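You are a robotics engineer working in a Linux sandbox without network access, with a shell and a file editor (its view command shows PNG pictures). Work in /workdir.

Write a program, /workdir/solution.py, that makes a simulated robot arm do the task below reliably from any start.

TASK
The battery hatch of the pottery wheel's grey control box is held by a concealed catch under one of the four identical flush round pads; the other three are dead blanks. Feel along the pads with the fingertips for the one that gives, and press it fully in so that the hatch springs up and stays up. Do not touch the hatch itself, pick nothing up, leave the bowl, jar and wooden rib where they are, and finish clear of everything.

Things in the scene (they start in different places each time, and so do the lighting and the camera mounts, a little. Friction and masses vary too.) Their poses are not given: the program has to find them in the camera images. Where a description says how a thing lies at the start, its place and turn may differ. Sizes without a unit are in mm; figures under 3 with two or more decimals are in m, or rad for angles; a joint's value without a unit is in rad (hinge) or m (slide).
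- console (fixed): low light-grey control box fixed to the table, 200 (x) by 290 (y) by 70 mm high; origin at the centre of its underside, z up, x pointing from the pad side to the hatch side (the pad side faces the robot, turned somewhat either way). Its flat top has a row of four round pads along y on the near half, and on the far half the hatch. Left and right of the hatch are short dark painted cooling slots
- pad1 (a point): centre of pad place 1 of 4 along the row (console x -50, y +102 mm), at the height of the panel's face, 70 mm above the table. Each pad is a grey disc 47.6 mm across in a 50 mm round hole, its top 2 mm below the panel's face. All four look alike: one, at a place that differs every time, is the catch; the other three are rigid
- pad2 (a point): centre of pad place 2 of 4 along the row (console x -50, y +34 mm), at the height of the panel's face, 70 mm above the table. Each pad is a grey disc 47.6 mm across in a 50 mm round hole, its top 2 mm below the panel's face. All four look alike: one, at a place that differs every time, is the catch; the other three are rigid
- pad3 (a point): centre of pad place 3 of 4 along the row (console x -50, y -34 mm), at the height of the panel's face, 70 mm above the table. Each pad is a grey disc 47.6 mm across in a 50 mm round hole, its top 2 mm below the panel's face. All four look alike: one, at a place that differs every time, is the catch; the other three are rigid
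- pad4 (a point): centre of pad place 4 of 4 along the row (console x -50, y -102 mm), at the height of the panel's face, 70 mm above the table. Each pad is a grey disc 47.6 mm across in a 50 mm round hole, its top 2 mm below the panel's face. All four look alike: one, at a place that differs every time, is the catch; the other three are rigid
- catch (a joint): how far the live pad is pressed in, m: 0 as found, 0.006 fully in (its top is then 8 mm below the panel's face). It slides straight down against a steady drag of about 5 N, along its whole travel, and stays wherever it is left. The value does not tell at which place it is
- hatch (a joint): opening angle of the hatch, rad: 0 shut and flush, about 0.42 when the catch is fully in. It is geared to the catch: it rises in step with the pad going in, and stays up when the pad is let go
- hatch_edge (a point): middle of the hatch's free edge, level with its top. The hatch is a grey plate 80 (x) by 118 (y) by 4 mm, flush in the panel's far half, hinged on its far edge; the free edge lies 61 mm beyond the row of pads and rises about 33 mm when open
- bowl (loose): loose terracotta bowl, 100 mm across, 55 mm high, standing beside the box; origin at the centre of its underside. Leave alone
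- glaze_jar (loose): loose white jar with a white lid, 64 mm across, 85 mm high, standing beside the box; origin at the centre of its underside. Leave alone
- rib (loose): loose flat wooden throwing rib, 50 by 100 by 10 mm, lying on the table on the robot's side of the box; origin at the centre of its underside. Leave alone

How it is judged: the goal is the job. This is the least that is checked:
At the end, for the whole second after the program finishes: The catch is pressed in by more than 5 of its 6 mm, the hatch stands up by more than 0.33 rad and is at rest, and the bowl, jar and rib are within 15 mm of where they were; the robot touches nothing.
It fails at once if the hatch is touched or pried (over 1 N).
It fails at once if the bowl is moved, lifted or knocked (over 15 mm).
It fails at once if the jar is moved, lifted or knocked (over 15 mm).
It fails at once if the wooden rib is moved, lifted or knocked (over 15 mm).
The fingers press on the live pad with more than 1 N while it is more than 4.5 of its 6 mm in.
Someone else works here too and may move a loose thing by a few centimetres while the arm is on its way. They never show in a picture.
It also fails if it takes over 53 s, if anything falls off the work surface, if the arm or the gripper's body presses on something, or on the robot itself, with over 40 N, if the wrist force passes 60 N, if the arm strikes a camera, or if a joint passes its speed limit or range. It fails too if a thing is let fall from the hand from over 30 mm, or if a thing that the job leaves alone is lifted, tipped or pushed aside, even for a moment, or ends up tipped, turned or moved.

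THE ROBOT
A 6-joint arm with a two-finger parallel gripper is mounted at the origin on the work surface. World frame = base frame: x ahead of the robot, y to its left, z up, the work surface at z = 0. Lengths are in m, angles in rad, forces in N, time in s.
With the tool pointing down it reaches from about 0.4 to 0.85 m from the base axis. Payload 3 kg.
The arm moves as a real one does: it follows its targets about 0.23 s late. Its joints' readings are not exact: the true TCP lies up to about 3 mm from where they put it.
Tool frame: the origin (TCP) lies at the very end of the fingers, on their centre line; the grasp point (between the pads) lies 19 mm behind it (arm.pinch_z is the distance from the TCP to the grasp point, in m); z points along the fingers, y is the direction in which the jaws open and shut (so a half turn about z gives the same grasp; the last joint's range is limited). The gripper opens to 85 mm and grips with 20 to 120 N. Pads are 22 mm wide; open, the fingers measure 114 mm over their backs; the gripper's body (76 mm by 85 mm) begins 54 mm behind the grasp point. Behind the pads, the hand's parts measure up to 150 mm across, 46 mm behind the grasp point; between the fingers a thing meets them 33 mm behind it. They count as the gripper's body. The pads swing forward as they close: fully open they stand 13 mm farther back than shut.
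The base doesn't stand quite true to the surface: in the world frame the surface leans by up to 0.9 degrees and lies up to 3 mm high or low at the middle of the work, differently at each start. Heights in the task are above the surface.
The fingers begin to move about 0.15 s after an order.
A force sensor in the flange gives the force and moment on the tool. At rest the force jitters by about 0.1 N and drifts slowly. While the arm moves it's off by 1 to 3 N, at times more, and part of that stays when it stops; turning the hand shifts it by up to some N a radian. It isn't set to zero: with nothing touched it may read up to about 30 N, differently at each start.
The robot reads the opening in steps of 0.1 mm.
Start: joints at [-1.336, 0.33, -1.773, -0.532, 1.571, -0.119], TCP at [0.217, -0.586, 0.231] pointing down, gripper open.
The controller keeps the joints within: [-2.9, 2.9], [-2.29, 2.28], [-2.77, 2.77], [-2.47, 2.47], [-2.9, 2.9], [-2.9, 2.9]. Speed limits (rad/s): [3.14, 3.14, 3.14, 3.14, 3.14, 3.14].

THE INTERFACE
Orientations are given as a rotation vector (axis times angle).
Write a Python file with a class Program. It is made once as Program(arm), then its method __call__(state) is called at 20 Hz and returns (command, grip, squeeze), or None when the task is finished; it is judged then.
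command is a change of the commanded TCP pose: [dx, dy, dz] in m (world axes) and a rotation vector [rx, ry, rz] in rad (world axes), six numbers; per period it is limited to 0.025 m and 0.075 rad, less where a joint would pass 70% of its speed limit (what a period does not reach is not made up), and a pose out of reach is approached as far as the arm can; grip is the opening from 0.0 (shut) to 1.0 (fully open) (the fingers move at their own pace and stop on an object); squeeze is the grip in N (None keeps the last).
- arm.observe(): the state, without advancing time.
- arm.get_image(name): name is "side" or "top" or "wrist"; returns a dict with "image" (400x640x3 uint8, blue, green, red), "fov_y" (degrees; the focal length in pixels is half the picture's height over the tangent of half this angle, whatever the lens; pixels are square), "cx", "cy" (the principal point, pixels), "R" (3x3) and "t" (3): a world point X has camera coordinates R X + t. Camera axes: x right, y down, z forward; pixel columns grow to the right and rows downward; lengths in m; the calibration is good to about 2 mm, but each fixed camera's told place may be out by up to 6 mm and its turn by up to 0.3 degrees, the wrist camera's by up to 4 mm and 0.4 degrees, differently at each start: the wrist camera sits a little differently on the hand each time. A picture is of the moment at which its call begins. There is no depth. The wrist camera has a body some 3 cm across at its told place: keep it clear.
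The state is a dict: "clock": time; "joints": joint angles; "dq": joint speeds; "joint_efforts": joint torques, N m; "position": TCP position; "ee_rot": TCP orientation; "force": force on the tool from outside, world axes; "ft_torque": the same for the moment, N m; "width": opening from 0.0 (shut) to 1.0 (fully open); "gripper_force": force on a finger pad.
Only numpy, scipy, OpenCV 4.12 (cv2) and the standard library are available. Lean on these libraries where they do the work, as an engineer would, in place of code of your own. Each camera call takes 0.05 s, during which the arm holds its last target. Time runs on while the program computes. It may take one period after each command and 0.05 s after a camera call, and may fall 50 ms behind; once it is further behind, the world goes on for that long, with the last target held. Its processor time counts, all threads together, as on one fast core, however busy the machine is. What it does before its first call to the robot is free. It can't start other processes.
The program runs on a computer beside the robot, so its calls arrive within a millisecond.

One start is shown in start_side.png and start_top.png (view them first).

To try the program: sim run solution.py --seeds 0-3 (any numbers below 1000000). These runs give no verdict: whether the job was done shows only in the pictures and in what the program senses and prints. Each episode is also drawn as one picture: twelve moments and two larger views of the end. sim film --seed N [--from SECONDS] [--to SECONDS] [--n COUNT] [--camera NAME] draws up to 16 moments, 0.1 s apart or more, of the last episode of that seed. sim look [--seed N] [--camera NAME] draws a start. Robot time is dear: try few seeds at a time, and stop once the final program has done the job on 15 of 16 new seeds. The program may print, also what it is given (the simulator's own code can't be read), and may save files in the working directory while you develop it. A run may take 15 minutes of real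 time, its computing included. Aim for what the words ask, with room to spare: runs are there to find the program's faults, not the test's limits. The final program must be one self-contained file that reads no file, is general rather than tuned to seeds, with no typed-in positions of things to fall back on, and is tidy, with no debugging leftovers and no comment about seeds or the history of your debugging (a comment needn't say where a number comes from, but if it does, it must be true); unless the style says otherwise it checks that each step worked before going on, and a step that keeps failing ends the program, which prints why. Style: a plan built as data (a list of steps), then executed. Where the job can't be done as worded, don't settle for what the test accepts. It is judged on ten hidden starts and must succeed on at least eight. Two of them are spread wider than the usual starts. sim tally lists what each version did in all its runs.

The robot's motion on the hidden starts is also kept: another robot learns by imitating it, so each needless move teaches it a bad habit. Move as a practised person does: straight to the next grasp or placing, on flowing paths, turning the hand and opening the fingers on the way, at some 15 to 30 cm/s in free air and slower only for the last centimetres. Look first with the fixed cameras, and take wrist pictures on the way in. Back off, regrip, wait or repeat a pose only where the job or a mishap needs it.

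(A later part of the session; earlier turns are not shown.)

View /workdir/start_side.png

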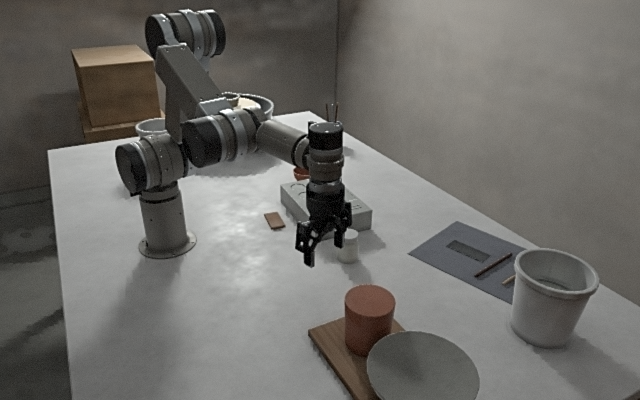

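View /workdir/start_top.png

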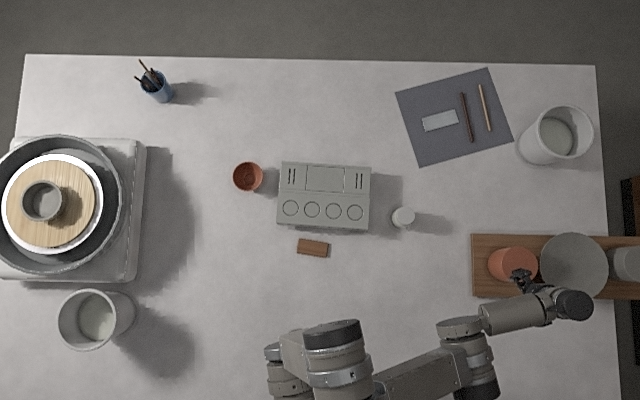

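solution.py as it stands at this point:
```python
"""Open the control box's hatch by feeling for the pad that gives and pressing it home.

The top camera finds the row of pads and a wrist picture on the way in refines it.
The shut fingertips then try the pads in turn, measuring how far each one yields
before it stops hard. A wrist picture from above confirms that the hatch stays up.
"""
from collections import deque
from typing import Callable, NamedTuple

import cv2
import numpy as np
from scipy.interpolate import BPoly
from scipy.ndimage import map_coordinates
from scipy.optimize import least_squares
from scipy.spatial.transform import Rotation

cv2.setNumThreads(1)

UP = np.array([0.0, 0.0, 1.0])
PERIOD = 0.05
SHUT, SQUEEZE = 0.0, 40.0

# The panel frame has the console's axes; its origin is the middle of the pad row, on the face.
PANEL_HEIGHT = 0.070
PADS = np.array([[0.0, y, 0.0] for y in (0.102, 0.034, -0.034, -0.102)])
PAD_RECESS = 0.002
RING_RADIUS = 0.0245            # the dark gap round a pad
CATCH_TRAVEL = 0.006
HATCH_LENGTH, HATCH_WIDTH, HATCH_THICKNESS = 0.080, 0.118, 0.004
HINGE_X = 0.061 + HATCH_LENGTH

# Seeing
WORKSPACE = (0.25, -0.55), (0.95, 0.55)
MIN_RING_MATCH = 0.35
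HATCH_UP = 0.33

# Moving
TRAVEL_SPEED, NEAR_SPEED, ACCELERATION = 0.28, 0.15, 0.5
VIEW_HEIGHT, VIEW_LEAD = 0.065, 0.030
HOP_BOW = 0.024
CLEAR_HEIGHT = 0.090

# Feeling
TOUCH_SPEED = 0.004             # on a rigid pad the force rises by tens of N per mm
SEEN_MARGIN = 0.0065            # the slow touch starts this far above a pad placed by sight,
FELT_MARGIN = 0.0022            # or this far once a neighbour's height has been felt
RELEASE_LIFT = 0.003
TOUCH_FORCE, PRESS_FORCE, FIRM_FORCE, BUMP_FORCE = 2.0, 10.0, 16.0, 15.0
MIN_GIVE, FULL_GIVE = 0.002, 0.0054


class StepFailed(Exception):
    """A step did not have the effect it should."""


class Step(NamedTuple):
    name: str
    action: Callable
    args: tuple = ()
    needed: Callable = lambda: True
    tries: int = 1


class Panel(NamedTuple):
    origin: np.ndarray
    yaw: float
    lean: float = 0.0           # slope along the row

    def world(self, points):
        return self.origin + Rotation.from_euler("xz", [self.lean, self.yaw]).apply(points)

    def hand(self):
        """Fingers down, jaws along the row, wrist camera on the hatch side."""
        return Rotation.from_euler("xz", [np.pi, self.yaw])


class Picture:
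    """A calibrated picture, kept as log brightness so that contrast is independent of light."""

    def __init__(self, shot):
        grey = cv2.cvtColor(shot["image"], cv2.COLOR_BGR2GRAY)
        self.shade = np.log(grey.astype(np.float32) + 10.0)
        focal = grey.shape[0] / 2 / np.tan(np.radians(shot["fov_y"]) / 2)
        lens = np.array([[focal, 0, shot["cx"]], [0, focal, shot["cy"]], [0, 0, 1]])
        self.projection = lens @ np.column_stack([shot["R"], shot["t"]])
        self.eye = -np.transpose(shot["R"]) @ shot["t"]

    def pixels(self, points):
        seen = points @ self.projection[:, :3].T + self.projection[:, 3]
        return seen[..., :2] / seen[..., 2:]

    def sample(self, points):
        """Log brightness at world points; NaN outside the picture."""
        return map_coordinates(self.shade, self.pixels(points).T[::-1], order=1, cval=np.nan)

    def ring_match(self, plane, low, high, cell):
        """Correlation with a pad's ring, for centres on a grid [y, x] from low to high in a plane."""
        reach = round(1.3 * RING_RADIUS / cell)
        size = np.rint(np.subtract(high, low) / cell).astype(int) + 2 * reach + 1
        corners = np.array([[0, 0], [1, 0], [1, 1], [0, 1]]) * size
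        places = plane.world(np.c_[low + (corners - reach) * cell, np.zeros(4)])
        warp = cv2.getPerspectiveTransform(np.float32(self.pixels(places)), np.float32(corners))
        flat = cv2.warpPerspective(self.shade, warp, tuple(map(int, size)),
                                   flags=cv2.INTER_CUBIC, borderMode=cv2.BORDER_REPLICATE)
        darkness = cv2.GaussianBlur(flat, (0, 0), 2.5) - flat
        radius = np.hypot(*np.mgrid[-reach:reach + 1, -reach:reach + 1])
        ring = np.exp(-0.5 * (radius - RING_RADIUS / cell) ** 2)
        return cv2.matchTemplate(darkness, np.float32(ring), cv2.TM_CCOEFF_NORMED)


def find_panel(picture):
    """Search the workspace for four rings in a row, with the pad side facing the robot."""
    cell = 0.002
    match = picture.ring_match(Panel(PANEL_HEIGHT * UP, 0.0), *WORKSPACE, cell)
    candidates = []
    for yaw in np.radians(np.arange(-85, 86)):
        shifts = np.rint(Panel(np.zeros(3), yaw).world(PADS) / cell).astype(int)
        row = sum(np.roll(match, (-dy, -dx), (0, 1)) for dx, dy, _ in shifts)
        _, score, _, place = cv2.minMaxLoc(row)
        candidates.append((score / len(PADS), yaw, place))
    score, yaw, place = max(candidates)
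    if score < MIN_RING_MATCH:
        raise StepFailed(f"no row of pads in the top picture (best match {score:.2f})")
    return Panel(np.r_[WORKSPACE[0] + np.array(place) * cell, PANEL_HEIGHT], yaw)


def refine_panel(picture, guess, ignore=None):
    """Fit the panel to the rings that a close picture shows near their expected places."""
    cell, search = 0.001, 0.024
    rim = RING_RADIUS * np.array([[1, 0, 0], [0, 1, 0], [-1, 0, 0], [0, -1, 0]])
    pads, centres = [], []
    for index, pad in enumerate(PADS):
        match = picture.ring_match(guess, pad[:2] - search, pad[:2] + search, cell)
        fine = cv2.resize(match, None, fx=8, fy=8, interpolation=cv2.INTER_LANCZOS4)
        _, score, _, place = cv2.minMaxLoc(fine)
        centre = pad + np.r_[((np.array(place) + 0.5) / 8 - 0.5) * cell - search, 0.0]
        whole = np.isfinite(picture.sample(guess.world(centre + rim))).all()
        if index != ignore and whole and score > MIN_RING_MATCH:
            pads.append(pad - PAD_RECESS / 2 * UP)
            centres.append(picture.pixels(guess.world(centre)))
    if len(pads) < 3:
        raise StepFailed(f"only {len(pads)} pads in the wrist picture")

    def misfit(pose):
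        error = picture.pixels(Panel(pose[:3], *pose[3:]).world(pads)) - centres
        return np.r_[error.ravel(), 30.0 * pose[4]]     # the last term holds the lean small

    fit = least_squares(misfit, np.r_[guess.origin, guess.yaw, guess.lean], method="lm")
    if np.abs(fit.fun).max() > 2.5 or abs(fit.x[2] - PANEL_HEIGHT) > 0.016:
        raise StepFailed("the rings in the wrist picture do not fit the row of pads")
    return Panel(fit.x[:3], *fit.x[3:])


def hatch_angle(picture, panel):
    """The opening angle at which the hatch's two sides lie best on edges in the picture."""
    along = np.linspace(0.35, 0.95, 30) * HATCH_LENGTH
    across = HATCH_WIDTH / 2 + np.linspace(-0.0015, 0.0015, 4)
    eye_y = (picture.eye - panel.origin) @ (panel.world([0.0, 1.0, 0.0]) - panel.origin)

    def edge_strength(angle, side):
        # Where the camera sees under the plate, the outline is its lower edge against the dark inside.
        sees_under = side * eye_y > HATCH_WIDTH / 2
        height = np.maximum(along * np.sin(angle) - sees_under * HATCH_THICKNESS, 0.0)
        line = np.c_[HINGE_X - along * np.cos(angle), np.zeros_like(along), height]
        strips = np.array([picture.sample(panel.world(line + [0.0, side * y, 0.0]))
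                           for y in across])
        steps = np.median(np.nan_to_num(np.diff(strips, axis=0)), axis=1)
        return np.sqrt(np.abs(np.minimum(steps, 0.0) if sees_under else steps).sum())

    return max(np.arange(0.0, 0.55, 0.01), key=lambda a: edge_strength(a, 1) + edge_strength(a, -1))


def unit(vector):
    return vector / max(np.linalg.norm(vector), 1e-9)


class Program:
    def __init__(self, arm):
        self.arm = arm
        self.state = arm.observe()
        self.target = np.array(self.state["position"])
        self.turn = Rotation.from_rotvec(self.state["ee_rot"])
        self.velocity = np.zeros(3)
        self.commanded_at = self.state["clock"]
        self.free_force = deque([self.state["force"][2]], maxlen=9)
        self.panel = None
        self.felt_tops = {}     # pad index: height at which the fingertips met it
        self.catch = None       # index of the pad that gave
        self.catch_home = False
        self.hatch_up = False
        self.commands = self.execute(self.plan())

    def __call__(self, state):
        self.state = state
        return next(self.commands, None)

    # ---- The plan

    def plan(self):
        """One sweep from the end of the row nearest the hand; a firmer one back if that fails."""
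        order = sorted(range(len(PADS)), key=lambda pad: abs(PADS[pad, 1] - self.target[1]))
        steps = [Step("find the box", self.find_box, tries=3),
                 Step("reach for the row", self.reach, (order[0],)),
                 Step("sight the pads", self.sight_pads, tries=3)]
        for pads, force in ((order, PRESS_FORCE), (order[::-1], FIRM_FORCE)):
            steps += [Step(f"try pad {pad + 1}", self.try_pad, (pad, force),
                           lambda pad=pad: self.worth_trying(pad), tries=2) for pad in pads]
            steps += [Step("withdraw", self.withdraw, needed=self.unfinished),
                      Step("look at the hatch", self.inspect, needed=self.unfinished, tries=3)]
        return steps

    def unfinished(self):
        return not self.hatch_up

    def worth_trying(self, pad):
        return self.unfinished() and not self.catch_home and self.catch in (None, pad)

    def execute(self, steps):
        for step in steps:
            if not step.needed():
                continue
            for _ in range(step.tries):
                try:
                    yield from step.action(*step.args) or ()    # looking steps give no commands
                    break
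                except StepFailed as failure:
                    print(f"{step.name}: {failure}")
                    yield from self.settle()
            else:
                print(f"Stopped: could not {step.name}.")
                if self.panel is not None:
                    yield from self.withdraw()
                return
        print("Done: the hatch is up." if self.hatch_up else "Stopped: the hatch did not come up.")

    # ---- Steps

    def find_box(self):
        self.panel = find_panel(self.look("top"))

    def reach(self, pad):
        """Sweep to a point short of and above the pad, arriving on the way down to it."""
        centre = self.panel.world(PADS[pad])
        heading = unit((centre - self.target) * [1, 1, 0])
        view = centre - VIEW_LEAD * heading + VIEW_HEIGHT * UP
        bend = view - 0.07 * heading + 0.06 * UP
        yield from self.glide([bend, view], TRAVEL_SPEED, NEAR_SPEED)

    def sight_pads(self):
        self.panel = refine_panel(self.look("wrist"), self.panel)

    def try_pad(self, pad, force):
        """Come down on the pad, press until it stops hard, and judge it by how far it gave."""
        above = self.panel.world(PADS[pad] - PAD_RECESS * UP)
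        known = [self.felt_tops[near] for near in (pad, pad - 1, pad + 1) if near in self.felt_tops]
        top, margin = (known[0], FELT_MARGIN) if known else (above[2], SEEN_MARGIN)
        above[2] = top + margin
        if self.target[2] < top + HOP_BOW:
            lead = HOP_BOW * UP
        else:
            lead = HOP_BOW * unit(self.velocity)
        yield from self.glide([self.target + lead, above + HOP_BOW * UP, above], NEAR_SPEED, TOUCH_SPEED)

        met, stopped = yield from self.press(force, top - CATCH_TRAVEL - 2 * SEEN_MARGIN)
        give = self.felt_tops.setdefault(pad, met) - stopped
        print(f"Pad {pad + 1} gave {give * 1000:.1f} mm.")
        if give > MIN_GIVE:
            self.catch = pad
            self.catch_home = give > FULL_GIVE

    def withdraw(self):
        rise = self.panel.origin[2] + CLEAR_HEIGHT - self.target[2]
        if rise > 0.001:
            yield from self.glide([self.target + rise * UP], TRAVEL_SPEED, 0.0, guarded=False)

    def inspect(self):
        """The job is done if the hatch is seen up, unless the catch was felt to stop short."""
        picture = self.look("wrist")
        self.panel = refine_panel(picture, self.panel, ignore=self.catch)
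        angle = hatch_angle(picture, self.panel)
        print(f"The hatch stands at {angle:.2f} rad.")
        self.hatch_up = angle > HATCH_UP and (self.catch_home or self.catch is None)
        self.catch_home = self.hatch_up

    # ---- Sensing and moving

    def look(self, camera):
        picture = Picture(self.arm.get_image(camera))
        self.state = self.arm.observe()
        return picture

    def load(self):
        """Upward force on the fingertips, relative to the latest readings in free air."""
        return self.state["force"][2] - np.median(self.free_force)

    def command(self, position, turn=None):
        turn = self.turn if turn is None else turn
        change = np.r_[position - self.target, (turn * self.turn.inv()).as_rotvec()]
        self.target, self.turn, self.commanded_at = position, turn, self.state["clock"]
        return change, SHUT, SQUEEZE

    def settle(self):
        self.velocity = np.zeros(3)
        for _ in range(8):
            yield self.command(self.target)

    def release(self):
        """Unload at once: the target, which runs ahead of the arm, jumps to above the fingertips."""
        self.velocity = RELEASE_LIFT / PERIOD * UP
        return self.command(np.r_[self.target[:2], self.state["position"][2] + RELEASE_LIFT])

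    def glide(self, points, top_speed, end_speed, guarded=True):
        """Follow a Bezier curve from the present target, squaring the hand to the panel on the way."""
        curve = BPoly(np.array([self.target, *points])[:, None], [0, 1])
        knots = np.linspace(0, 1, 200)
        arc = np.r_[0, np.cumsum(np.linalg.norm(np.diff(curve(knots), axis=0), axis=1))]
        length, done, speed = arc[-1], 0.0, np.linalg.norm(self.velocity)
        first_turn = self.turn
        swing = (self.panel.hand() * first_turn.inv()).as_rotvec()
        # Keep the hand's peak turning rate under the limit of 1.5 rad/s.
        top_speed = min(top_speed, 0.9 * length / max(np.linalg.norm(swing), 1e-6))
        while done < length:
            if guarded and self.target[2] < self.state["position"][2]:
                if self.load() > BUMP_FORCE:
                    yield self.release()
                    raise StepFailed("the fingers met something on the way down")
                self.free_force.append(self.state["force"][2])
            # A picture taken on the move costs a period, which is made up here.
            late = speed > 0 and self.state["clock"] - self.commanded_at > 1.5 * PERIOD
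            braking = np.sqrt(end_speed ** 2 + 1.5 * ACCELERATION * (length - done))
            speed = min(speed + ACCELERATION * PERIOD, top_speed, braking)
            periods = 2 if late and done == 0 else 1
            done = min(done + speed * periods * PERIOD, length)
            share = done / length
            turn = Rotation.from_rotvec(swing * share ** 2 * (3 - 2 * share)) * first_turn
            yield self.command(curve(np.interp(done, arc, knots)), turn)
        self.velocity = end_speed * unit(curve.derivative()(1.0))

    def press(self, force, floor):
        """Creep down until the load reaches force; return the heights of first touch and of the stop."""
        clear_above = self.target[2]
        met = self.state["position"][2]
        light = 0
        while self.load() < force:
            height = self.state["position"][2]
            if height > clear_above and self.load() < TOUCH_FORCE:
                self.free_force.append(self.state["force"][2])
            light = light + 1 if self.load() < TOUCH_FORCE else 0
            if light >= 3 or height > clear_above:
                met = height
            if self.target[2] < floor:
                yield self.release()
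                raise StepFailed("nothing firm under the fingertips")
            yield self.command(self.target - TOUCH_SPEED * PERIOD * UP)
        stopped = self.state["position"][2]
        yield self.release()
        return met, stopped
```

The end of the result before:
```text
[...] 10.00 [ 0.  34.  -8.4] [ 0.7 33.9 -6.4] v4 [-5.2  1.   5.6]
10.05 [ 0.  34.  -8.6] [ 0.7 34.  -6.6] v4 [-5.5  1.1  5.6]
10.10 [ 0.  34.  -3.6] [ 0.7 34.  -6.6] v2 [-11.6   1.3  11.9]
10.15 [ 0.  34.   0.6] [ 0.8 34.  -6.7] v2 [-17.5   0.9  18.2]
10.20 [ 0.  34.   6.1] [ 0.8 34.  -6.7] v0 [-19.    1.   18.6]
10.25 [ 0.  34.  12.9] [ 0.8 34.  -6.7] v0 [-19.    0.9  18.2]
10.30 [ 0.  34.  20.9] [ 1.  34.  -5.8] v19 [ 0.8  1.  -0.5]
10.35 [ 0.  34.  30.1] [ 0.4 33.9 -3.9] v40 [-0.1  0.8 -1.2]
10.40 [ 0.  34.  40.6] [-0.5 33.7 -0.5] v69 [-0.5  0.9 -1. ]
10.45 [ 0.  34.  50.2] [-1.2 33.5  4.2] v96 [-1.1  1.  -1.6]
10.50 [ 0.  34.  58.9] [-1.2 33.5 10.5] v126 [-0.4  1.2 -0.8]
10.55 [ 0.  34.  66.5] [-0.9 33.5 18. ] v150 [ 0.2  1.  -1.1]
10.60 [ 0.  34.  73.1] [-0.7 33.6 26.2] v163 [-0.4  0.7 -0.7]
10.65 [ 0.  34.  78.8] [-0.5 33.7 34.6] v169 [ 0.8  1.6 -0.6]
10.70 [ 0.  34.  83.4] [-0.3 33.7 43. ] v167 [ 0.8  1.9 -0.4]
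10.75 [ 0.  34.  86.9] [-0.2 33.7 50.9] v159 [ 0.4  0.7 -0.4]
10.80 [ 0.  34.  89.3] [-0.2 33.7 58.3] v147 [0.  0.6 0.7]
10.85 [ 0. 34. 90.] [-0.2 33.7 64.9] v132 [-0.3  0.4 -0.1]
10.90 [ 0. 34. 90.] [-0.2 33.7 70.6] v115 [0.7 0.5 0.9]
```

```bash
cd /workdir; python3 - <<'E'
s=open('solution.py').read()
def rep(a,b):
    global s
    assert s.count(a)==1,a
    s=s.replace(a,b)
rep("TOUCH_SPEED = 0.004 ","TOUCH_SPEED = 0.003 ")
rep("2.0, 10.0, 16.0, 15.0","2.0, 9.0, 15.0, 15.0")
rep("HATCH_UP = 0.33","HATCH_SHUT, HATCH_UP = 0.10, 0.33")
rep("self.worth_trying(pad), tries=2)","self.worth_trying(pad))")
rep('''0.0, guarded=False)
''','''0.0, guarded=False)
        yield from self.settle()
        if self.state["position"][2] < self.target[2] - 0.015:
            raise StepFailed("the hand did not rise clear")
''')
rep('self.withdraw, needed=self.unfinished)','self.withdraw, needed=self.unfinished, tries=2)')
rep('''        self.catch_home = self.hatch_up
''','''        self.catch_home = self.hatch_up
        if angle < HATCH_SHUT:      # whatever seemed to give was not the catch
            self.felt_tops.pop(self.catch, None)
            self.catch = None
''')
rep('''                    yield from self.withdraw()
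''','''                    yield from self.rise()
''')
rep('''        rise = self.panel.origin[2] + CLEAR_HEIGHT - self.target[2]
        if rise > 0.001:
            yield from self.glide([self.target + rise * UP], TRAVEL_SPEED, 0.0, guarded=False)
''','''        yield from self.rise()
''')
rep('''    def release(self):''','''    def rise(self):
        lift = self.panel.origin[2] + CLEAR_HEIGHT - self.target[2]
        if lift > 0.001:
            yield from self.glide([self.target + lift * UP], TRAVEL_SPEED, 0.0)

    def release(self):''')
rep(", guarded=True","");rep("if guarded and self","if self")
rep('''        print("Done: the hatch is up." if self.hatch_up else "Stopped: the hatch did not come up.")''',
'''        print("Done: the hatch is up." if self.hatch_up
              else "Stopped: after two sweeps the hatch is not confirmed fully up.")''')
open('solution.py','w').write(s)
E
cat solution.py logtail.txt > logged.py
sed 's/2.0, 9.0, 15.0, 15.0/2.0, 3.0, 15.0, 15.0/' solution.py > weak.py
sim run weak.py --seeds 3; sim run logged.py --seeds 5-10
cat > t6.py <<'E'
import numpy as np,pickle,glob,sys
from solution import *
np.set_printoptions(precision=2,suppress=True,linewidth=190)
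rim = RING_RADIUS * np.array([[1, 0, 0], [0, 1, 0], [-1, 0, 0], [0, -1, 0]])
for p in glob.glob('data/r_*'):
    log,im,ft=pickle.load(open(p,'rb'))
    T=find_panel(Picture(im[0][2]));w=Picture(im[1][2]);P=refine_panel(w,T);c=min(ft)
    E=refine_panel(Picture(im[-1][2]),P,c)
    print(p[7:13],len(im),T.origin[:2],'yaw%.2f'%T.yaw,'leftpx',np.array([w.pixels(P.world(k+rim))[:,0].min() for k in PADS[:2]]).round(),
      np.array([w.ring_match(T,k[:2]-.024,k[:2]+.024,.001).max() for k in PADS]),'top-wr',((T.world(PADS[3])-P.world(PADS[3]))*1e3).round(1),'end-wr',((E.world(PADS[c])-P.world(PADS[c]))*1e3).round(1),'felt-seen %.1f'%((ft[3]-P.world(PADS[3])[2]+.002)*1e3),np.diff(list(ft.values()))*1e3)
E
python3 t6.py
```

```text
seed 3: ran (24.45 s, 0.05 s of it while the program computed)
  peaks (forces smoothed over 0.04 s; joint_speed as a share of its limit): {'wrist_N': 32.72, 'joint_speed': 0.24}
  printed:
    Pad 4 gave 0.1 mm.
    Pad 3 gave 0.1 mm.
    Pad 2 gave 0.1 mm.
    Pad 1 gave 0.1 mm.
    The hatch stands at 0.04 rad.
    Pad 1 gave 0.1 mm.
    Pad 2 gave 0.1 mm.
    Pad 3 gave 6.2 mm.
    The hatch stands at 0.43 rad.
    Done: the hatch is up.
seed 3 drawn, picture: /workdir/pics/film_13_3.png
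1 run
seed 5: ran (10.4 s, 0.05 s of it while the program computed)
  peaks (forces smoothed over 0.04 s; joint_speed as a share of its limit): {'wrist_N': 15.71, 'joint_speed': 0.25}
  printed:
    Pad 4 gave 6.2 mm.
    The hatch stands at 0.40 rad.
    Done: the hatch is up.
    id 600146
seed 6: ran (16.05 s, 0.05 s of it while the program computed)
  peaks (forces smoothed over 0.04 s; joint_speed as a share of its limit): {'wrist_N': 25.44, 'joint_speed': 0.24}
  printed:
    Pad 4 gave 0.2 mm.
    Pad 3 gave 0.1 mm.
    Pad 2 gave 6.2 mm.
    The hatch stands at 0.41 rad.
    Done: the hatch is up.
    id 798754
seed 7: ran (17.01 s, 0.06 s of it while the program computed)
  peaks (forces smoothed over 0.04 s; joint_speed as a share of its limit): {'wrist_N': 23.68, 'joint_speed': 0.21}
  printed:
    Pad 4 gave 0.2 mm.
    Pad 3 gave 0.2 mm.
    Pad 2 gave 0.1 mm.
    Pad 1 gave 6.1 mm.
    The hatch stands at 0.42 rad.
    Done: the hatch is up.
    id 605445
seed 8: ran (12.26 s, 0.06 s of it while the program computed)
  peaks (forces smoothed over 0.04 s; joint_speed as a share of its limit): {'wrist_N': 22.44, 'joint_speed': 0.3}
  printed:
    Pad 4 gave 0.1 mm.
    Pad 3 gave 6.2 mm.
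    The hatch stands at 0.42 rad.
    Done: the hatch is up.
    id 899079
seed 9: ran (9.81 s, 0.06 s of it while the program computed)
  peaks (forces smoothed over 0.04 s; joint_speed as a share of its limit): {'wrist_N': 19.34, 'joint_speed': 0.21}
  printed:
    Pad 4 gave 6.2 mm.
    The hatch stands at 0.43 rad.
    Done: the hatch is up.
    id 500352
seed 10: ran (11.7 s, 0.05 s of it while the program computed)
  peaks (forces smoothed over 0.04 s; joint_speed as a share of its limit): {'wrist_N': 18.27, 'joint_speed': 0.21}
  printed:
    Pad 4 gave 0.1 mm.
    Pad 3 gave 6.3 mm.
    The hatch stands at 0.40 rad.
    Done: the hatch is up.
    id 850808
seed 5 drawn, picture: /workdir/pics/film_19_5.png
seed 6 drawn, picture: /workdir/pics/film_19_6.png
seed 7 drawn, picture: /workdir/pics/film_19_7.png
seed 8 drawn, picture: /workdir/pics/film_19_8.png
seed 9 drawn, picture: /workdir/pics/film_19_9.png
seed 10 drawn, picture: /workdir/pics/film_19_10.png
6 run
850808 3 [ 0.52 -0.08] yaw-0.24 leftpx [-18.  60.] [0.47 0.72 0.69 0.69] top-wr [ 0.  -0.7  0.6] end-wr [ 0.4 -0.  -0.6] felt-seen 0.8 [0.29]
771863 3 [0.54 0.06] yaw-0.21 leftpx [-17.  63.] [0.43 0.72 0.65 0.69] top-wr [10.6  3.2  1. ] end-wr [-0.  -0.5  1.9] felt-seen 0.1 [0.7  0.89]
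600146 3 [0.48 0.12] yaw-0.10 leftpx [-23.  58.] [0.4  0.66 0.66 0.63] top-wr [-3.3  3.8  1. ] end-wr [ 0.4 -0.2  0.9] felt-seen 0.6 []
605445 3 [0.48 0.19] yaw-0.02 leftpx [-41.  42.] [0.32 0.82 0.78 0.76] top-wr [-1.3 -0.4 -4.7] end-wr [ 1.4 -0.5 -0.1] felt-seen -2.0 [0.8  0.8  0.92]
560344 3 [ 0.54 -0.13] yaw0.23 leftpx [-10.  72.] [0.41 0.69 0.69 0.71] top-wr [ 3.8 -3.1  0.1] end-wr [ 0.5 -0.2 -0.5] felt-seen -2.1 [0.09]
899079 3 [0.42 0.06] yaw0.19 leftpx [-26.  54.] [0.39 0.69 0.69 0.71] top-wr [ 1.8 -3.6  1.2] end-wr [ 0.  -1.2  1.9] felt-seen 0.4 [-0.02]
448917 3 [0.53 0.09] yaw0.00 leftpx [-22.  60.] [0.42 0.64 0.67 0.75] top-wr [-0.5  8.6  1.5] end-wr [ 1.6 -0.4  0.5] felt-seen 0.3 [-0.08 -0.03 -0.05]
798754 3 [0.48 0.06] yaw-0.02 leftpx [-32.  50.] [0.34 0.77 0.78 0.79] top-wr [-0.6 -0.8 -6. ] end-wr [ 1.  -0.  -0.4] felt-seen -4.0 [0.08 0.27]
500352 3 [ 0.48 -0.12] yaw-0.02 leftpx [-7. 71.] [0.46 0.66 0.73 0.75] top-wr [8.  4.  0.5] end-wr [-0.6 -0.7 -0.1] felt-seen 0.2 []
566806 3 [ 0.57 -0.01] yaw-0.66 leftpx [-12.  63.] [0.38 0.6  0.66 0.69] top-wr [-4.7 -0.6  3. ] end-wr [ 1.1 -1.9  1.8] felt-seen 5.4 [-0.6  -0.44]
```

```bash
cd /workdir; python3 - <<'E'
s=open('solution.py').read()
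a='''        top, margin = (known[0], FELT_MARGIN) if known else (above[2], SEEN_MARGIN)
'''
assert a in s
s=s.replace(a,'''        # The seen height and the nominal one are each a few mm out, independently.
        estimate = (above[2] + PANEL_HEIGHT - PAD_RECESS) / 2
        top, margin = (known[0], FELT_MARGIN) if known else (estimate, SEEN_MARGIN)
''')
open('solution.py','w').write(s)
E
sim run solution.py --seeds 100-115 | sed 's/(forces smoothed.*limit)//' | tee final.txt | grep -v drawn; grep drawn final.txt | head -2; sed -n 165,400p solution.py
```

```text
seed 100: ran (12.5 s, 0.05 s of it while the program computed)
  peaks : {'wrist_N': 20.99, 'joint_speed': 0.18}
  printed:
    Pad 4 gave 0.1 mm.
    Pad 3 gave 6.1 mm.
    The hatch stands at 0.53 rad.
    Done: the hatch is up.
seed 101: ran (12.36 s, 0.06 s of it while the program computed)
  peaks : {'wrist_N': 23.75, 'joint_speed': 0.21}
  printed:
    Pad 4 gave 0.1 mm.
    Pad 3 gave 6.2 mm.
    The hatch stands at 0.51 rad.
    Done: the hatch is up.
seed 102: ran (9.9 s, 0.05 s of it while the program computed)
  peaks : {'wrist_N': 19.44, 'joint_speed': 0.27}
  printed:
    Pad 4 gave 6.1 mm.
    The hatch stands at 0.40 rad.
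    Done: the hatch is up.
seed 103: ran (10.76 s, 0.06 s of it while the program computed)
  peaks : {'wrist_N': 15.99, 'joint_speed': 0.22}
  printed:
    Pad 4 gave 6.2 mm.
    The hatch stands at 0.42 rad.
    Done: the hatch is up.
seed 104: ran (16.61 s, 0.06 s of it while the program computed)
  peaks : {'wrist_N': 28.4, 'joint_speed': 0.2}
  printed:
    Pad 4 gave 0.1 mm.
    Pad 3 gave 0.2 mm.
    Pad 2 gave 0.1 mm.
    Pad 1 gave 6.2 mm.
    The hatch stands at 0.45 rad.
    Done: the hatch is up.
seed 105: ran (16.71 s, 0.06 s of it while the program computed)
  peaks : {'wrist_N': 24.81, 'joint_speed': 0.22}
  printed:
    Pad 4 gave 0.1 mm.
    Pad 3 gave 0.4 mm.
    Pad 2 gave 0.2 mm.
    Pad 1 gave 6.2 mm.
    The hatch stands at 0.39 rad.
    Done: the hatch is up.
seed 106: ran (10.9 s, 0.05 s of it while the program computed)
  peaks : {'wrist_N': 18.42, 'joint_speed': 0.21}
  printed:
    Pad 4 gave 6.2 mm.
    The hatch stands at 0.43 rad.
    Done: the hatch is up.
seed 107: ran (11.85 s, 0.05 s of it while the program computed)
  peaks : {'wrist_N': 21.48, 'joint_speed': 0.2}
  printed:
    Pad 4 gave 0.1 mm.
    Pad 3 gave 6.2 mm.
    The hatch stands at 0.37 rad.
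    Done: the hatch is up.
seed 108: ran (13.65 s, 0.05 s of it while the program computed)
  peaks : {'wrist_N': 25.38, 'joint_speed': 0.2}
  printed:
    Pad 4 gave 0.2 mm.
    Pad 3 gave 0.1 mm.
    Pad 2 gave 6.2 mm.
    The hatch stands at 0.43 rad.
    Done: the hatch is up.
seed 109: ran (11.4 s, 0.05 s of it while the program computed)
  peaks : {'wrist_N': 25.87, 'joint_speed': 0.23}
  printed:
    Pad 4 gave 0.1 mm.
    Pad 3 gave 6.3 mm.
    The hatch stands at 0.40 rad.
    Done: the hatch is up.
seed 110: ran (12.7 s, 0.05 s of it while the program computed)
  peaks : {'wrist_N': 21.38, 'joint_speed': 0.22}
  printed:
    Pad 4 gave 0.1 mm.
    Pad 3 gave 6.1 mm.
    The hatch stands at 0.46 rad.
    Done: the hatch is up.
seed 111: ran (13.96 s, 0.06 s of it while the program computed)
  peaks : {'wrist_N': 16.84, 'joint_speed': 0.27}
  printed:
    Pad 4 gave 0.1 mm.
    Pad 3 gave 0.1 mm.
    Pad 2 gave 6.2 mm.
    The hatch stands at 0.39 rad.
    Done: the hatch is up.
seed 112: ran (15.3 s, 0.05 s of it while the program computed)
  peaks : {'wrist_N': 25.61, 'joint_speed': 0.18}
  printed:
    Pad 4 gave 0.2 mm.
    Pad 3 gave 0.2 mm.
    Pad 2 gave 6.1 mm.
    The hatch stands at 0.46 rad.
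    Done: the hatch is up.
seed 113: ran (9.95 s, 0.05 s of it while the program computed)
  peaks : {'wrist_N': 18.48, 'joint_speed': 0.21}
  printed:
    Pad 4 gave 6.1 mm.
    The hatch stands at 0.40 rad.
    Done: the hatch is up.
seed 114: ran (9.8 s, 0.05 s of it while the program computed)
  peaks : {'wrist_N': 18.82, 'joint_speed': 0.28}
  printed:
    Pad 4 gave 6.1 mm.
    The hatch stands at 0.43 rad.
    Done: the hatch is up.
seed 115: ran (16.5 s, 0.05 s of it while the program computed)
  peaks : {'wrist_N': 21.71, 'joint_speed': 0.19}
  printed:
    Pad 4 gave 0.1 mm.
    Pad 3 gave 0.2 mm.
    Pad 2 gave 0.1 mm.
    Pad 1 gave 6.2 mm.
    The hatch stands at 0.40 rad.
    Done: the hatch is up.
16 run
seed 100 drawn, picture: /workdir/pics/film_35_100.png
seed 101 drawn, picture: /workdir/pics/film_35_101.png
        strips = np.array([picture.sample(panel.world(line + [0.0, side * y, 0.0]))
                           for y in across])
        steps = np.median(np.nan_to_num(np.diff(strips, axis=0)), axis=1)
        return np.sqrt(np.abs(np.minimum(steps, 0.0) if sees_under else steps).sum())

    return max(np.arange(0.0, 0.55, 0.01), key=lambda a: edge_strength(a, 1) + edge_strength(a, -1))


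def unit(vector):
    return vector / max(np.linalg.norm(vector), 1e-9)


class Program:
    def __init__(self, arm):
        self.arm = arm
        self.state = arm.observe()
        self.target = np.array(self.state["position"])
        self.turn = Rotation.from_rotvec(self.state["ee_rot"])
        self.velocity = np.zeros(3)
        self.commanded_at = self.state["clock"]
        self.free_force = deque([self.state["force"][2]], maxlen=9)
        self.panel = None
        self.felt_tops = {}     # pad index: height at which the fingertips met it
        self.catch = None       # index of the pad that gave
        self.catch_home = False
        self.hatch_up = False
        self.commands = self.execute(self.plan())

    def __call__(self, state):
        self.state = state
        return next(self.commands, None)

    # ---- The plan

    def plan(self):
        """One sweep from the end of the row nearest the hand; a firmer one back if that fails."""
        order = sorted(range(len(PADS)), key=lambda pad: abs(PADS[pad, 1] - self.target[1]))
        steps = [Step("find the box", self.find_box, tries=3),
                 Step("reach for the row", self.reach, (order[0],)),
                 Step("sight the pads", self.sight_pads, tries=3)]
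        for pads, force in ((order, PRESS_FORCE), (order[::-1], FIRM_FORCE)):
            steps += [Step(f"try pad {pad + 1}", self.try_pad, (pad, force),
                           lambda pad=pad: self.worth_trying(pad)) for pad in pads]
            steps += [Step("withdraw", self.withdraw, needed=self.unfinished, tries=2),
                      Step("look at the hatch", self.inspect, needed=self.unfinished, tries=3)]
        return steps

    def unfinished(self):
        return not self.hatch_up

    def worth_trying(self, pad):
        return self.unfinished() and not self.catch_home and self.catch in (None, pad)

    def execute(self, steps):
        for step in steps:
            if not step.needed():
                continue
            for _ in range(step.tries):
                try:
                    yield from step.action(*step.args) or ()    # looking steps give no commands
                    break
                except StepFailed as failure:
                    print(f"{step.name}: {failure}")
                    yield from self.settle()
            else:
                print(f"Stopped: could not {step.name}.")
                if self.panel is not None:
                    yield from self.rise()
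                return
        print("Done: the hatch is up." if self.hatch_up
              else "Stopped: after two sweeps the hatch is not confirmed fully up.")

    # ---- Steps

    def find_box(self):
        self.panel = find_panel(self.look("top"))

    def reach(self, pad):
        """Sweep to a point short of and above the pad, arriving on the way down to it."""
        centre = self.panel.world(PADS[pad])
        heading = unit((centre - self.target) * [1, 1, 0])
        view = centre - VIEW_LEAD * heading + VIEW_HEIGHT * UP
        bend = view - 0.07 * heading + 0.06 * UP
        yield from self.glide([bend, view], TRAVEL_SPEED, NEAR_SPEED)

    def sight_pads(self):
        self.panel = refine_panel(self.look("wrist"), self.panel)

    def try_pad(self, pad, force):
        """Come down on the pad, press until it stops hard, and judge it by how far it gave."""
        above = self.panel.world(PADS[pad] - PAD_RECESS * UP)
        known = [self.felt_tops[near] for near in (pad, pad - 1, pad + 1) if near in self.felt_tops]
        # The seen height and the nominal one are each a few mm out, independently.
        estimate = (above[2] + PANEL_HEIGHT - PAD_RECESS) / 2
        top, margin = (known[0], FELT_MARGIN) if known else (estimate, SEEN_MARGIN)
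        above[2] = top + margin
        if self.target[2] < top + HOP_BOW:
            lead = HOP_BOW * UP
        else:
            lead = HOP_BOW * unit(self.velocity)
        yield from self.glide([self.target + lead, above + HOP_BOW * UP, above], NEAR_SPEED, TOUCH_SPEED)

        met, stopped = yield from self.press(force, top - CATCH_TRAVEL - 2 * SEEN_MARGIN)
        give = self.felt_tops.setdefault(pad, met) - stopped
        print(f"Pad {pad + 1} gave {give * 1000:.1f} mm.")
        if give > MIN_GIVE:
            self.catch = pad
            self.catch_home = give > FULL_GIVE

    def withdraw(self):
        yield from self.rise()
        yield from self.settle()
        if self.state["position"][2] < self.target[2] - 0.015:
            raise StepFailed("the hand did not rise clear")

    def inspect(self):
        """The job is done if the hatch is seen up, unless the catch was felt to stop short."""
        picture = self.look("wrist")
        self.panel = refine_panel(picture, self.panel, ignore=self.catch)
        angle = hatch_angle(picture, self.panel)
        print(f"The hatch stands at {angle:.2f} rad.")
        self.hatch_up = angle > HATCH_UP and (self.catch_home or self.catch is None)
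        self.catch_home = self.hatch_up
        if angle < HATCH_SHUT:      # whatever seemed to give was not the catch
            self.felt_tops.pop(self.catch, None)
            self.catch = None

    # ---- Sensing and moving

    def look(self, camera):
        picture = Picture(self.arm.get_image(camera))
        self.state = self.arm.observe()
        return picture

    def load(self):
        """Upward force on the fingertips, relative to the latest readings in free air."""
        return self.state["force"][2] - np.median(self.free_force)

    def command(self, position, turn=None):
        turn = self.turn if turn is None else turn
        change = np.r_[position - self.target, (turn * self.turn.inv()).as_rotvec()]
        self.target, self.turn, self.commanded_at = position, turn, self.state["clock"]
        return change, SHUT, SQUEEZE

    def settle(self):
        self.velocity = np.zeros(3)
        for _ in range(8):
            yield self.command(self.target)

    def rise(self):
        lift = self.panel.origin[2] + CLEAR_HEIGHT - self.target[2]
        if lift > 0.001:
            yield from self.glide([self.target + lift * UP], TRAVEL_SPEED, 0.0)

    def release(self):
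        """Unload at once: the target, which runs ahead of the arm, jumps to above the fingertips."""
        self.velocity = RELEASE_LIFT / PERIOD * UP
        return self.command(np.r_[self.target[:2], self.state["position"][2] + RELEASE_LIFT])

    def glide(self, points, top_speed, end_speed):
        """Follow a Bezier curve from the present target, squaring the hand to the panel on the way."""
        curve = BPoly(np.array([self.target, *points])[:, None], [0, 1])
        knots = np.linspace(0, 1, 200)
        arc = np.r_[0, np.cumsum(np.linalg.norm(np.diff(curve(knots), axis=0), axis=1))]
        length, done, speed = arc[-1], 0.0, np.linalg.norm(self.velocity)
        first_turn = self.turn
        swing = (self.panel.hand() * first_turn.inv()).as_rotvec()
        # Keep the hand's peak turning rate under the limit of 1.5 rad/s.
        top_speed = min(top_speed, 0.9 * length / max(np.linalg.norm(swing), 1e-6))
        while done < length:
            if self.target[2] < self.state["position"][2]:
                if self.load() > BUMP_FORCE:
                    yield self.release()
                    raise StepFailed("the fingers met something on the way down")
                self.free_force.append(self.state["force"][2])
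            # A picture taken on the move costs a period, which is made up here.
            late = speed > 0 and self.state["clock"] - self.commanded_at > 1.5 * PERIOD
            braking = np.sqrt(end_speed ** 2 + 1.5 * ACCELERATION * (length - done))
            speed = min(speed + ACCELERATION * PERIOD, top_speed, braking)
            periods = 2 if late and done == 0 else 1
            done = min(done + speed * periods * PERIOD, length)
            share = done / length
            turn = Rotation.from_rotvec(swing * share ** 2 * (3 - 2 * share)) * first_turn
            yield self.command(curve(np.interp(done, arc, knots)), turn)
        self.velocity = end_speed * unit(curve.derivative()(1.0))

    def press(self, force, floor):
        """Creep down until the load reaches force; return the heights of first touch and of the stop."""
        clear_above = self.target[2]
        met = self.state["position"][2]
        light = 0
        while self.load() < force:
            height = self.state["position"][2]
            if height > clear_above and self.load() < TOUCH_FORCE:
                self.free_force.append(self.state["force"][2])
            light = light + 1 if self.load() < TOUCH_FORCE else 0
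            if light >= 3 or height > clear_above:
                met = height
            if self.target[2] < floor:
                yield self.release()
                raise StepFailed("nothing firm under the fingertips")
            yield self.command(self.target - TOUCH_SPEED * PERIOD * UP)
        stopped = self.state["position"][2]
        yield self.release()
        return met, stopped
```

```bash
cd /workdir; python3 - <<'E'
import cv2,numpy as np,re,subprocess
I=[cv2.resize(cv2.imread(f'pics/film_35_{s}.png')[675:],None,fx=.53,fy=.53,interpolation=cv2.INTER_AREA) for s in range(100,116)]
I+= [I[0]*0]*2
cv2.imwrite('m.png',np.vstack([np.hstack(I[i:i+3]) for i in range(0,18,3)]))
o=[]
for s,t in re.findall(r'seed (\d+): ran \(([\d.]+)',open('final.txt').read()):
    t=float(t)-2.7
    r=subprocess.run(f'sim film --seed {s} --from {t:.2f} --to {t+.1:.2f} --n 1 --camera wrist',shell=True,capture_output=True,text=True)
    im=cv2.imread(re.search(r'/\S+png',r.stdout)[0]);o.append(im)
print(o[0].shape)
o=[cv2.resize(i,None,fx=480/i.shape[1],fy=480/i.shape[1]) for i in o]
cv2.imwrite('m2.png',np.vstack([np.hstack(o[i:i+4]) for i in range(0,16,4)]))
E
sim tally
```

View /workdir/m.png

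View /workdir/m2.png

```text
(450, 1200, 3)
version 1, grab.py: 6 runs, on seeds 0-5; peak wrist force 0 N, highest fall 0 mm, largest shift of a thing to be left alone 0 mm
version 2, dev.py: 2 runs, on seeds 0-1; peak wrist force 53 N, highest fall 0 mm, largest shift of a thing to be left alone 0 mm
version 3, logged.py: 4 runs, on seeds 1-4; peak wrist force 34 N, highest fall 0 mm, largest shift of a thing to be left alone 0 mm
version 4, weak.py: 1 runs, on seeds 3; peak wrist force 33 N, highest fall 0 mm, largest shift of a thing to be left alone 0 mm
version 5, logged.py: 6 runs, on seeds 5-10; peak wrist force 25 N, highest fall 0 mm, largest shift of a thing to be left alone 0 mm
version 6, solution.py as it stands: 16 runs, on seeds 100-115; peak wrist force 28 N, highest fall 0 mm, largest shift of a thing to be left alone 0 mm
```

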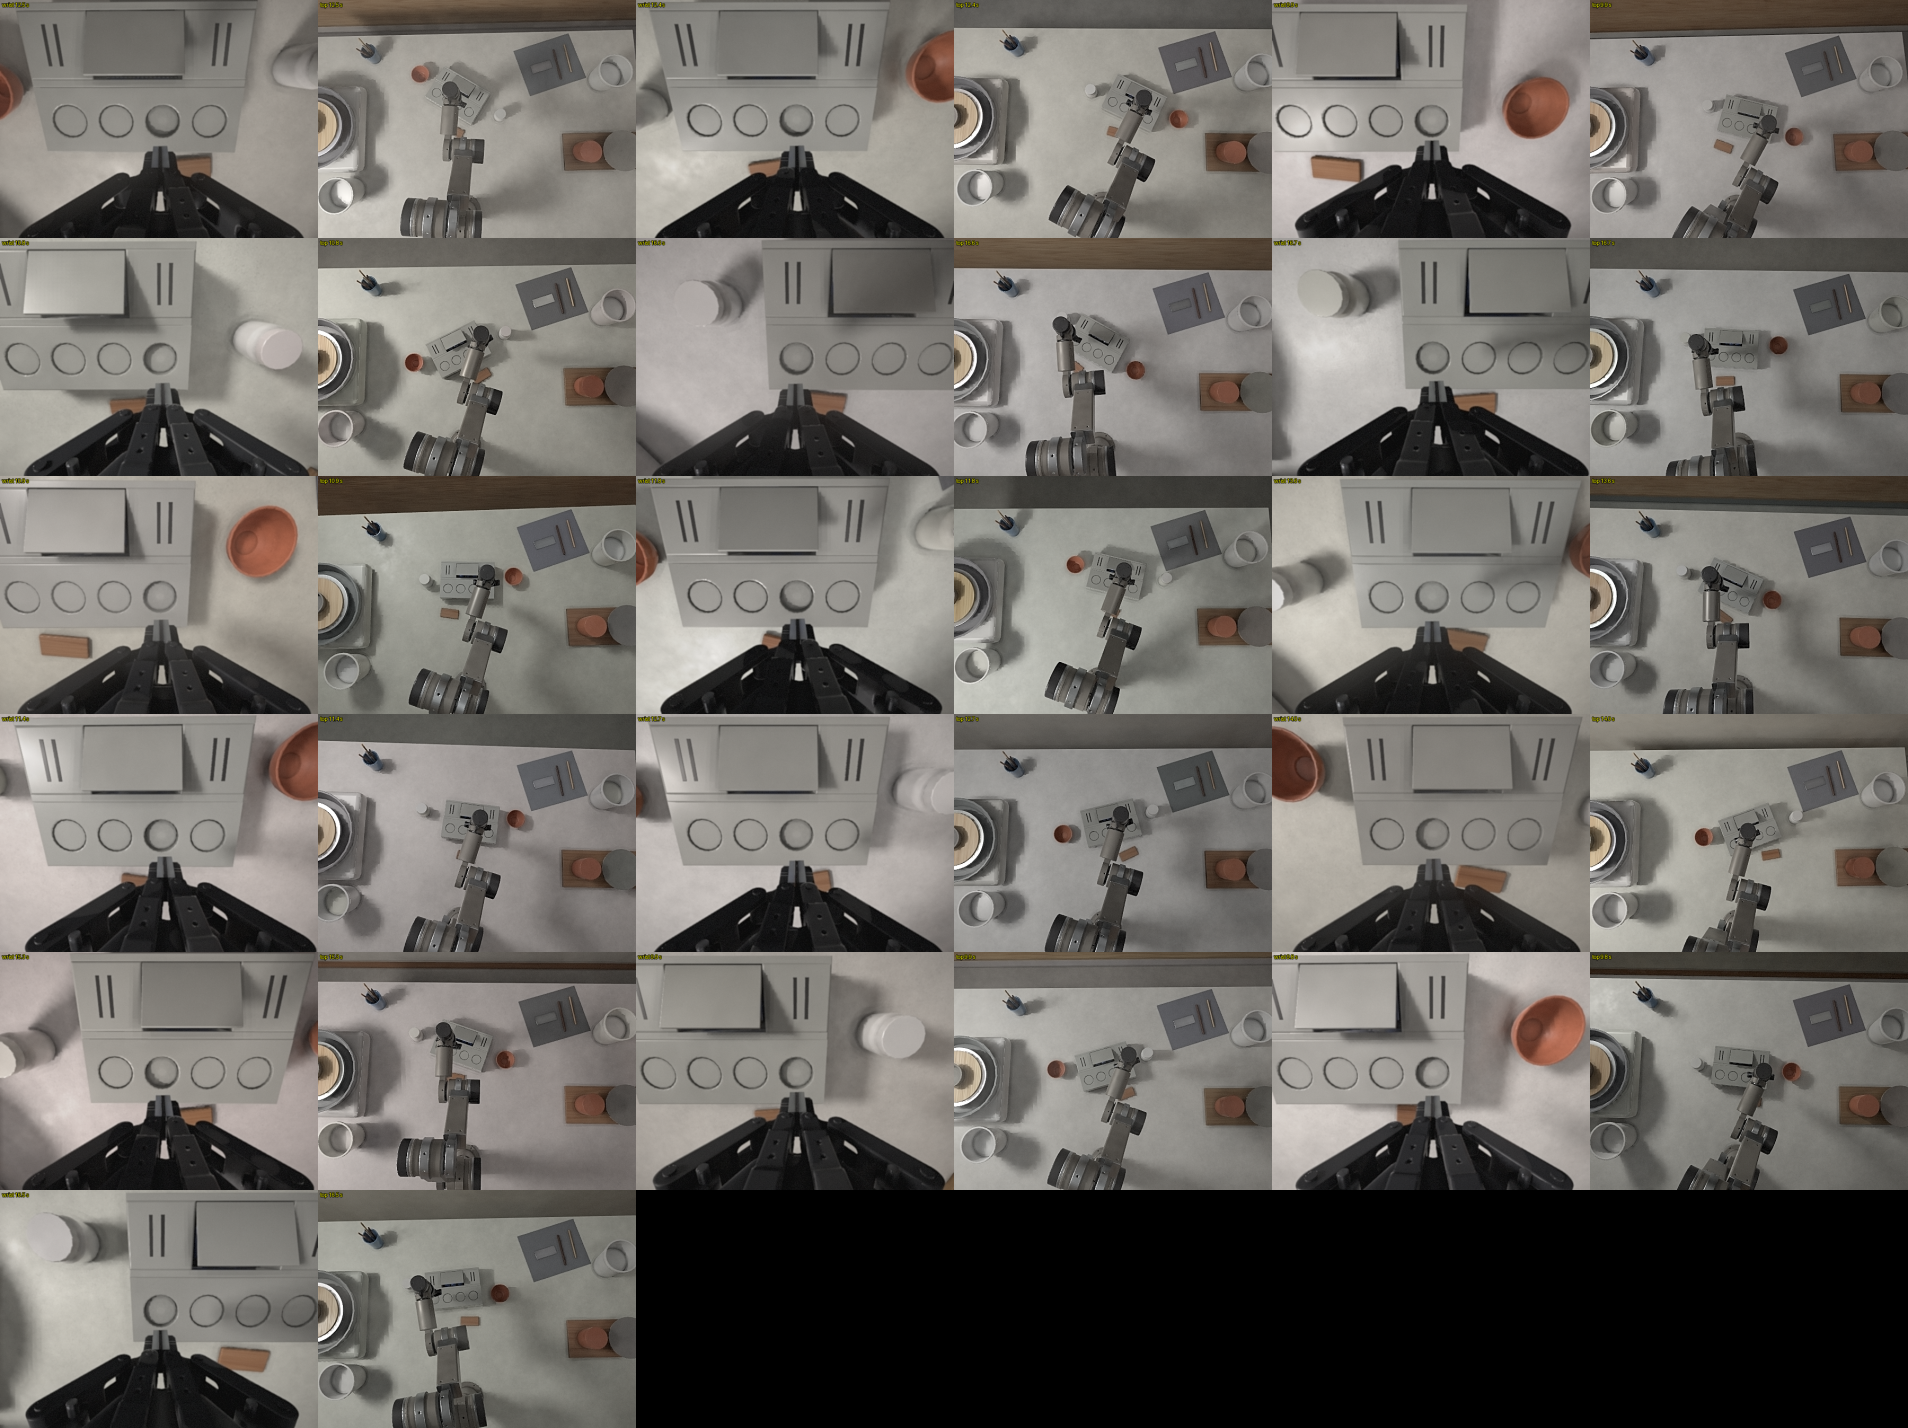

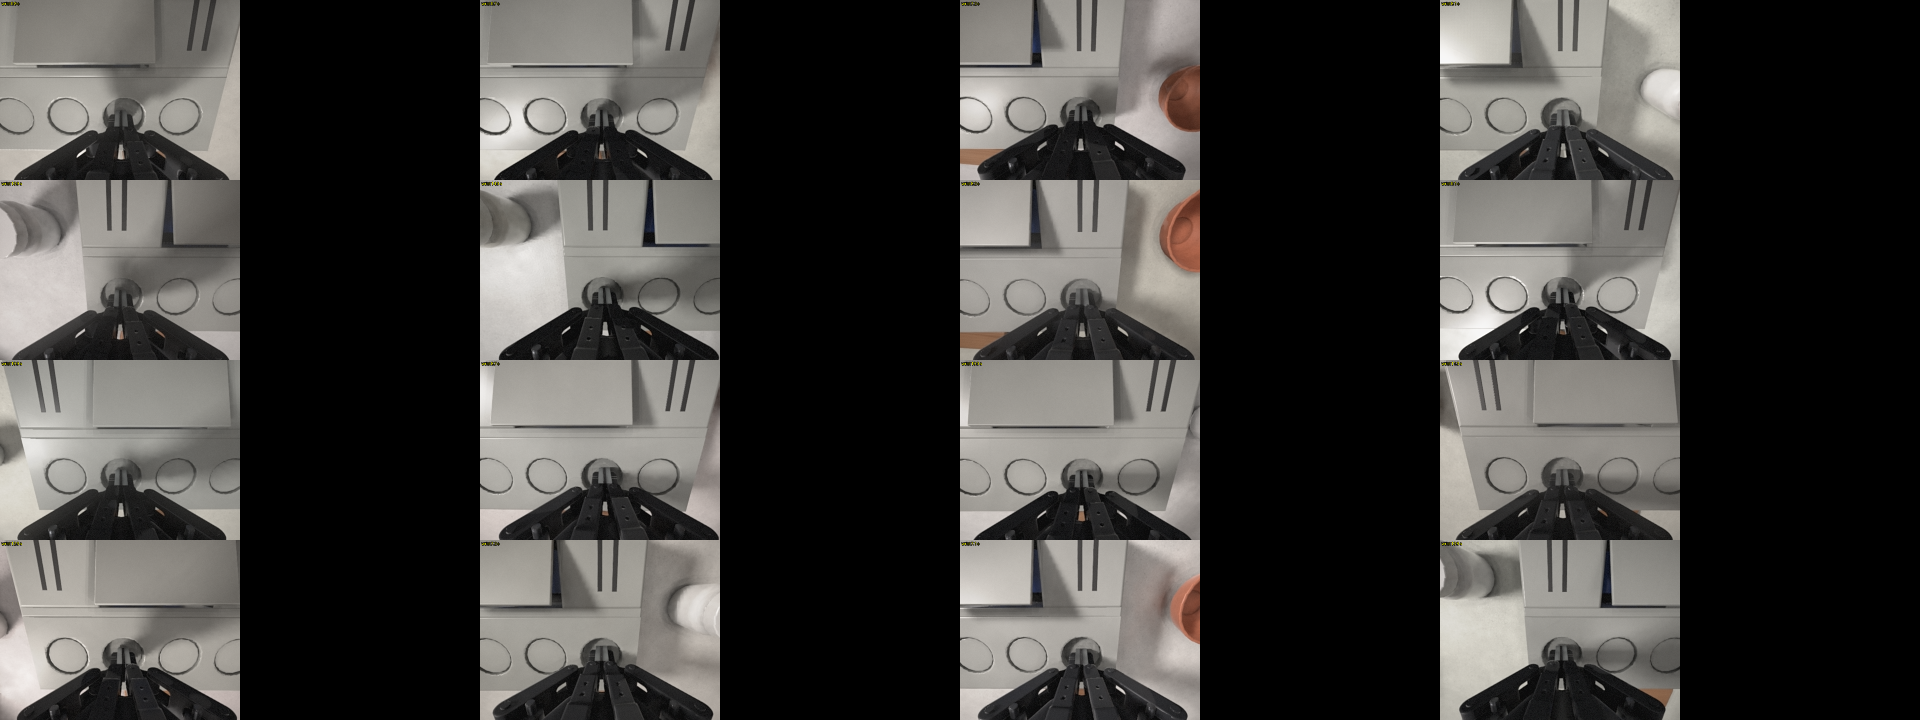

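```bash
cd /workdir; rm -rf data __pycache__ grab.py dev.py weak.py logged.py logtail.txt t[1-6].py m.png m2.png final.txt; ls
```

```text
pics
solution.py
start_side.png
start_top.png
```

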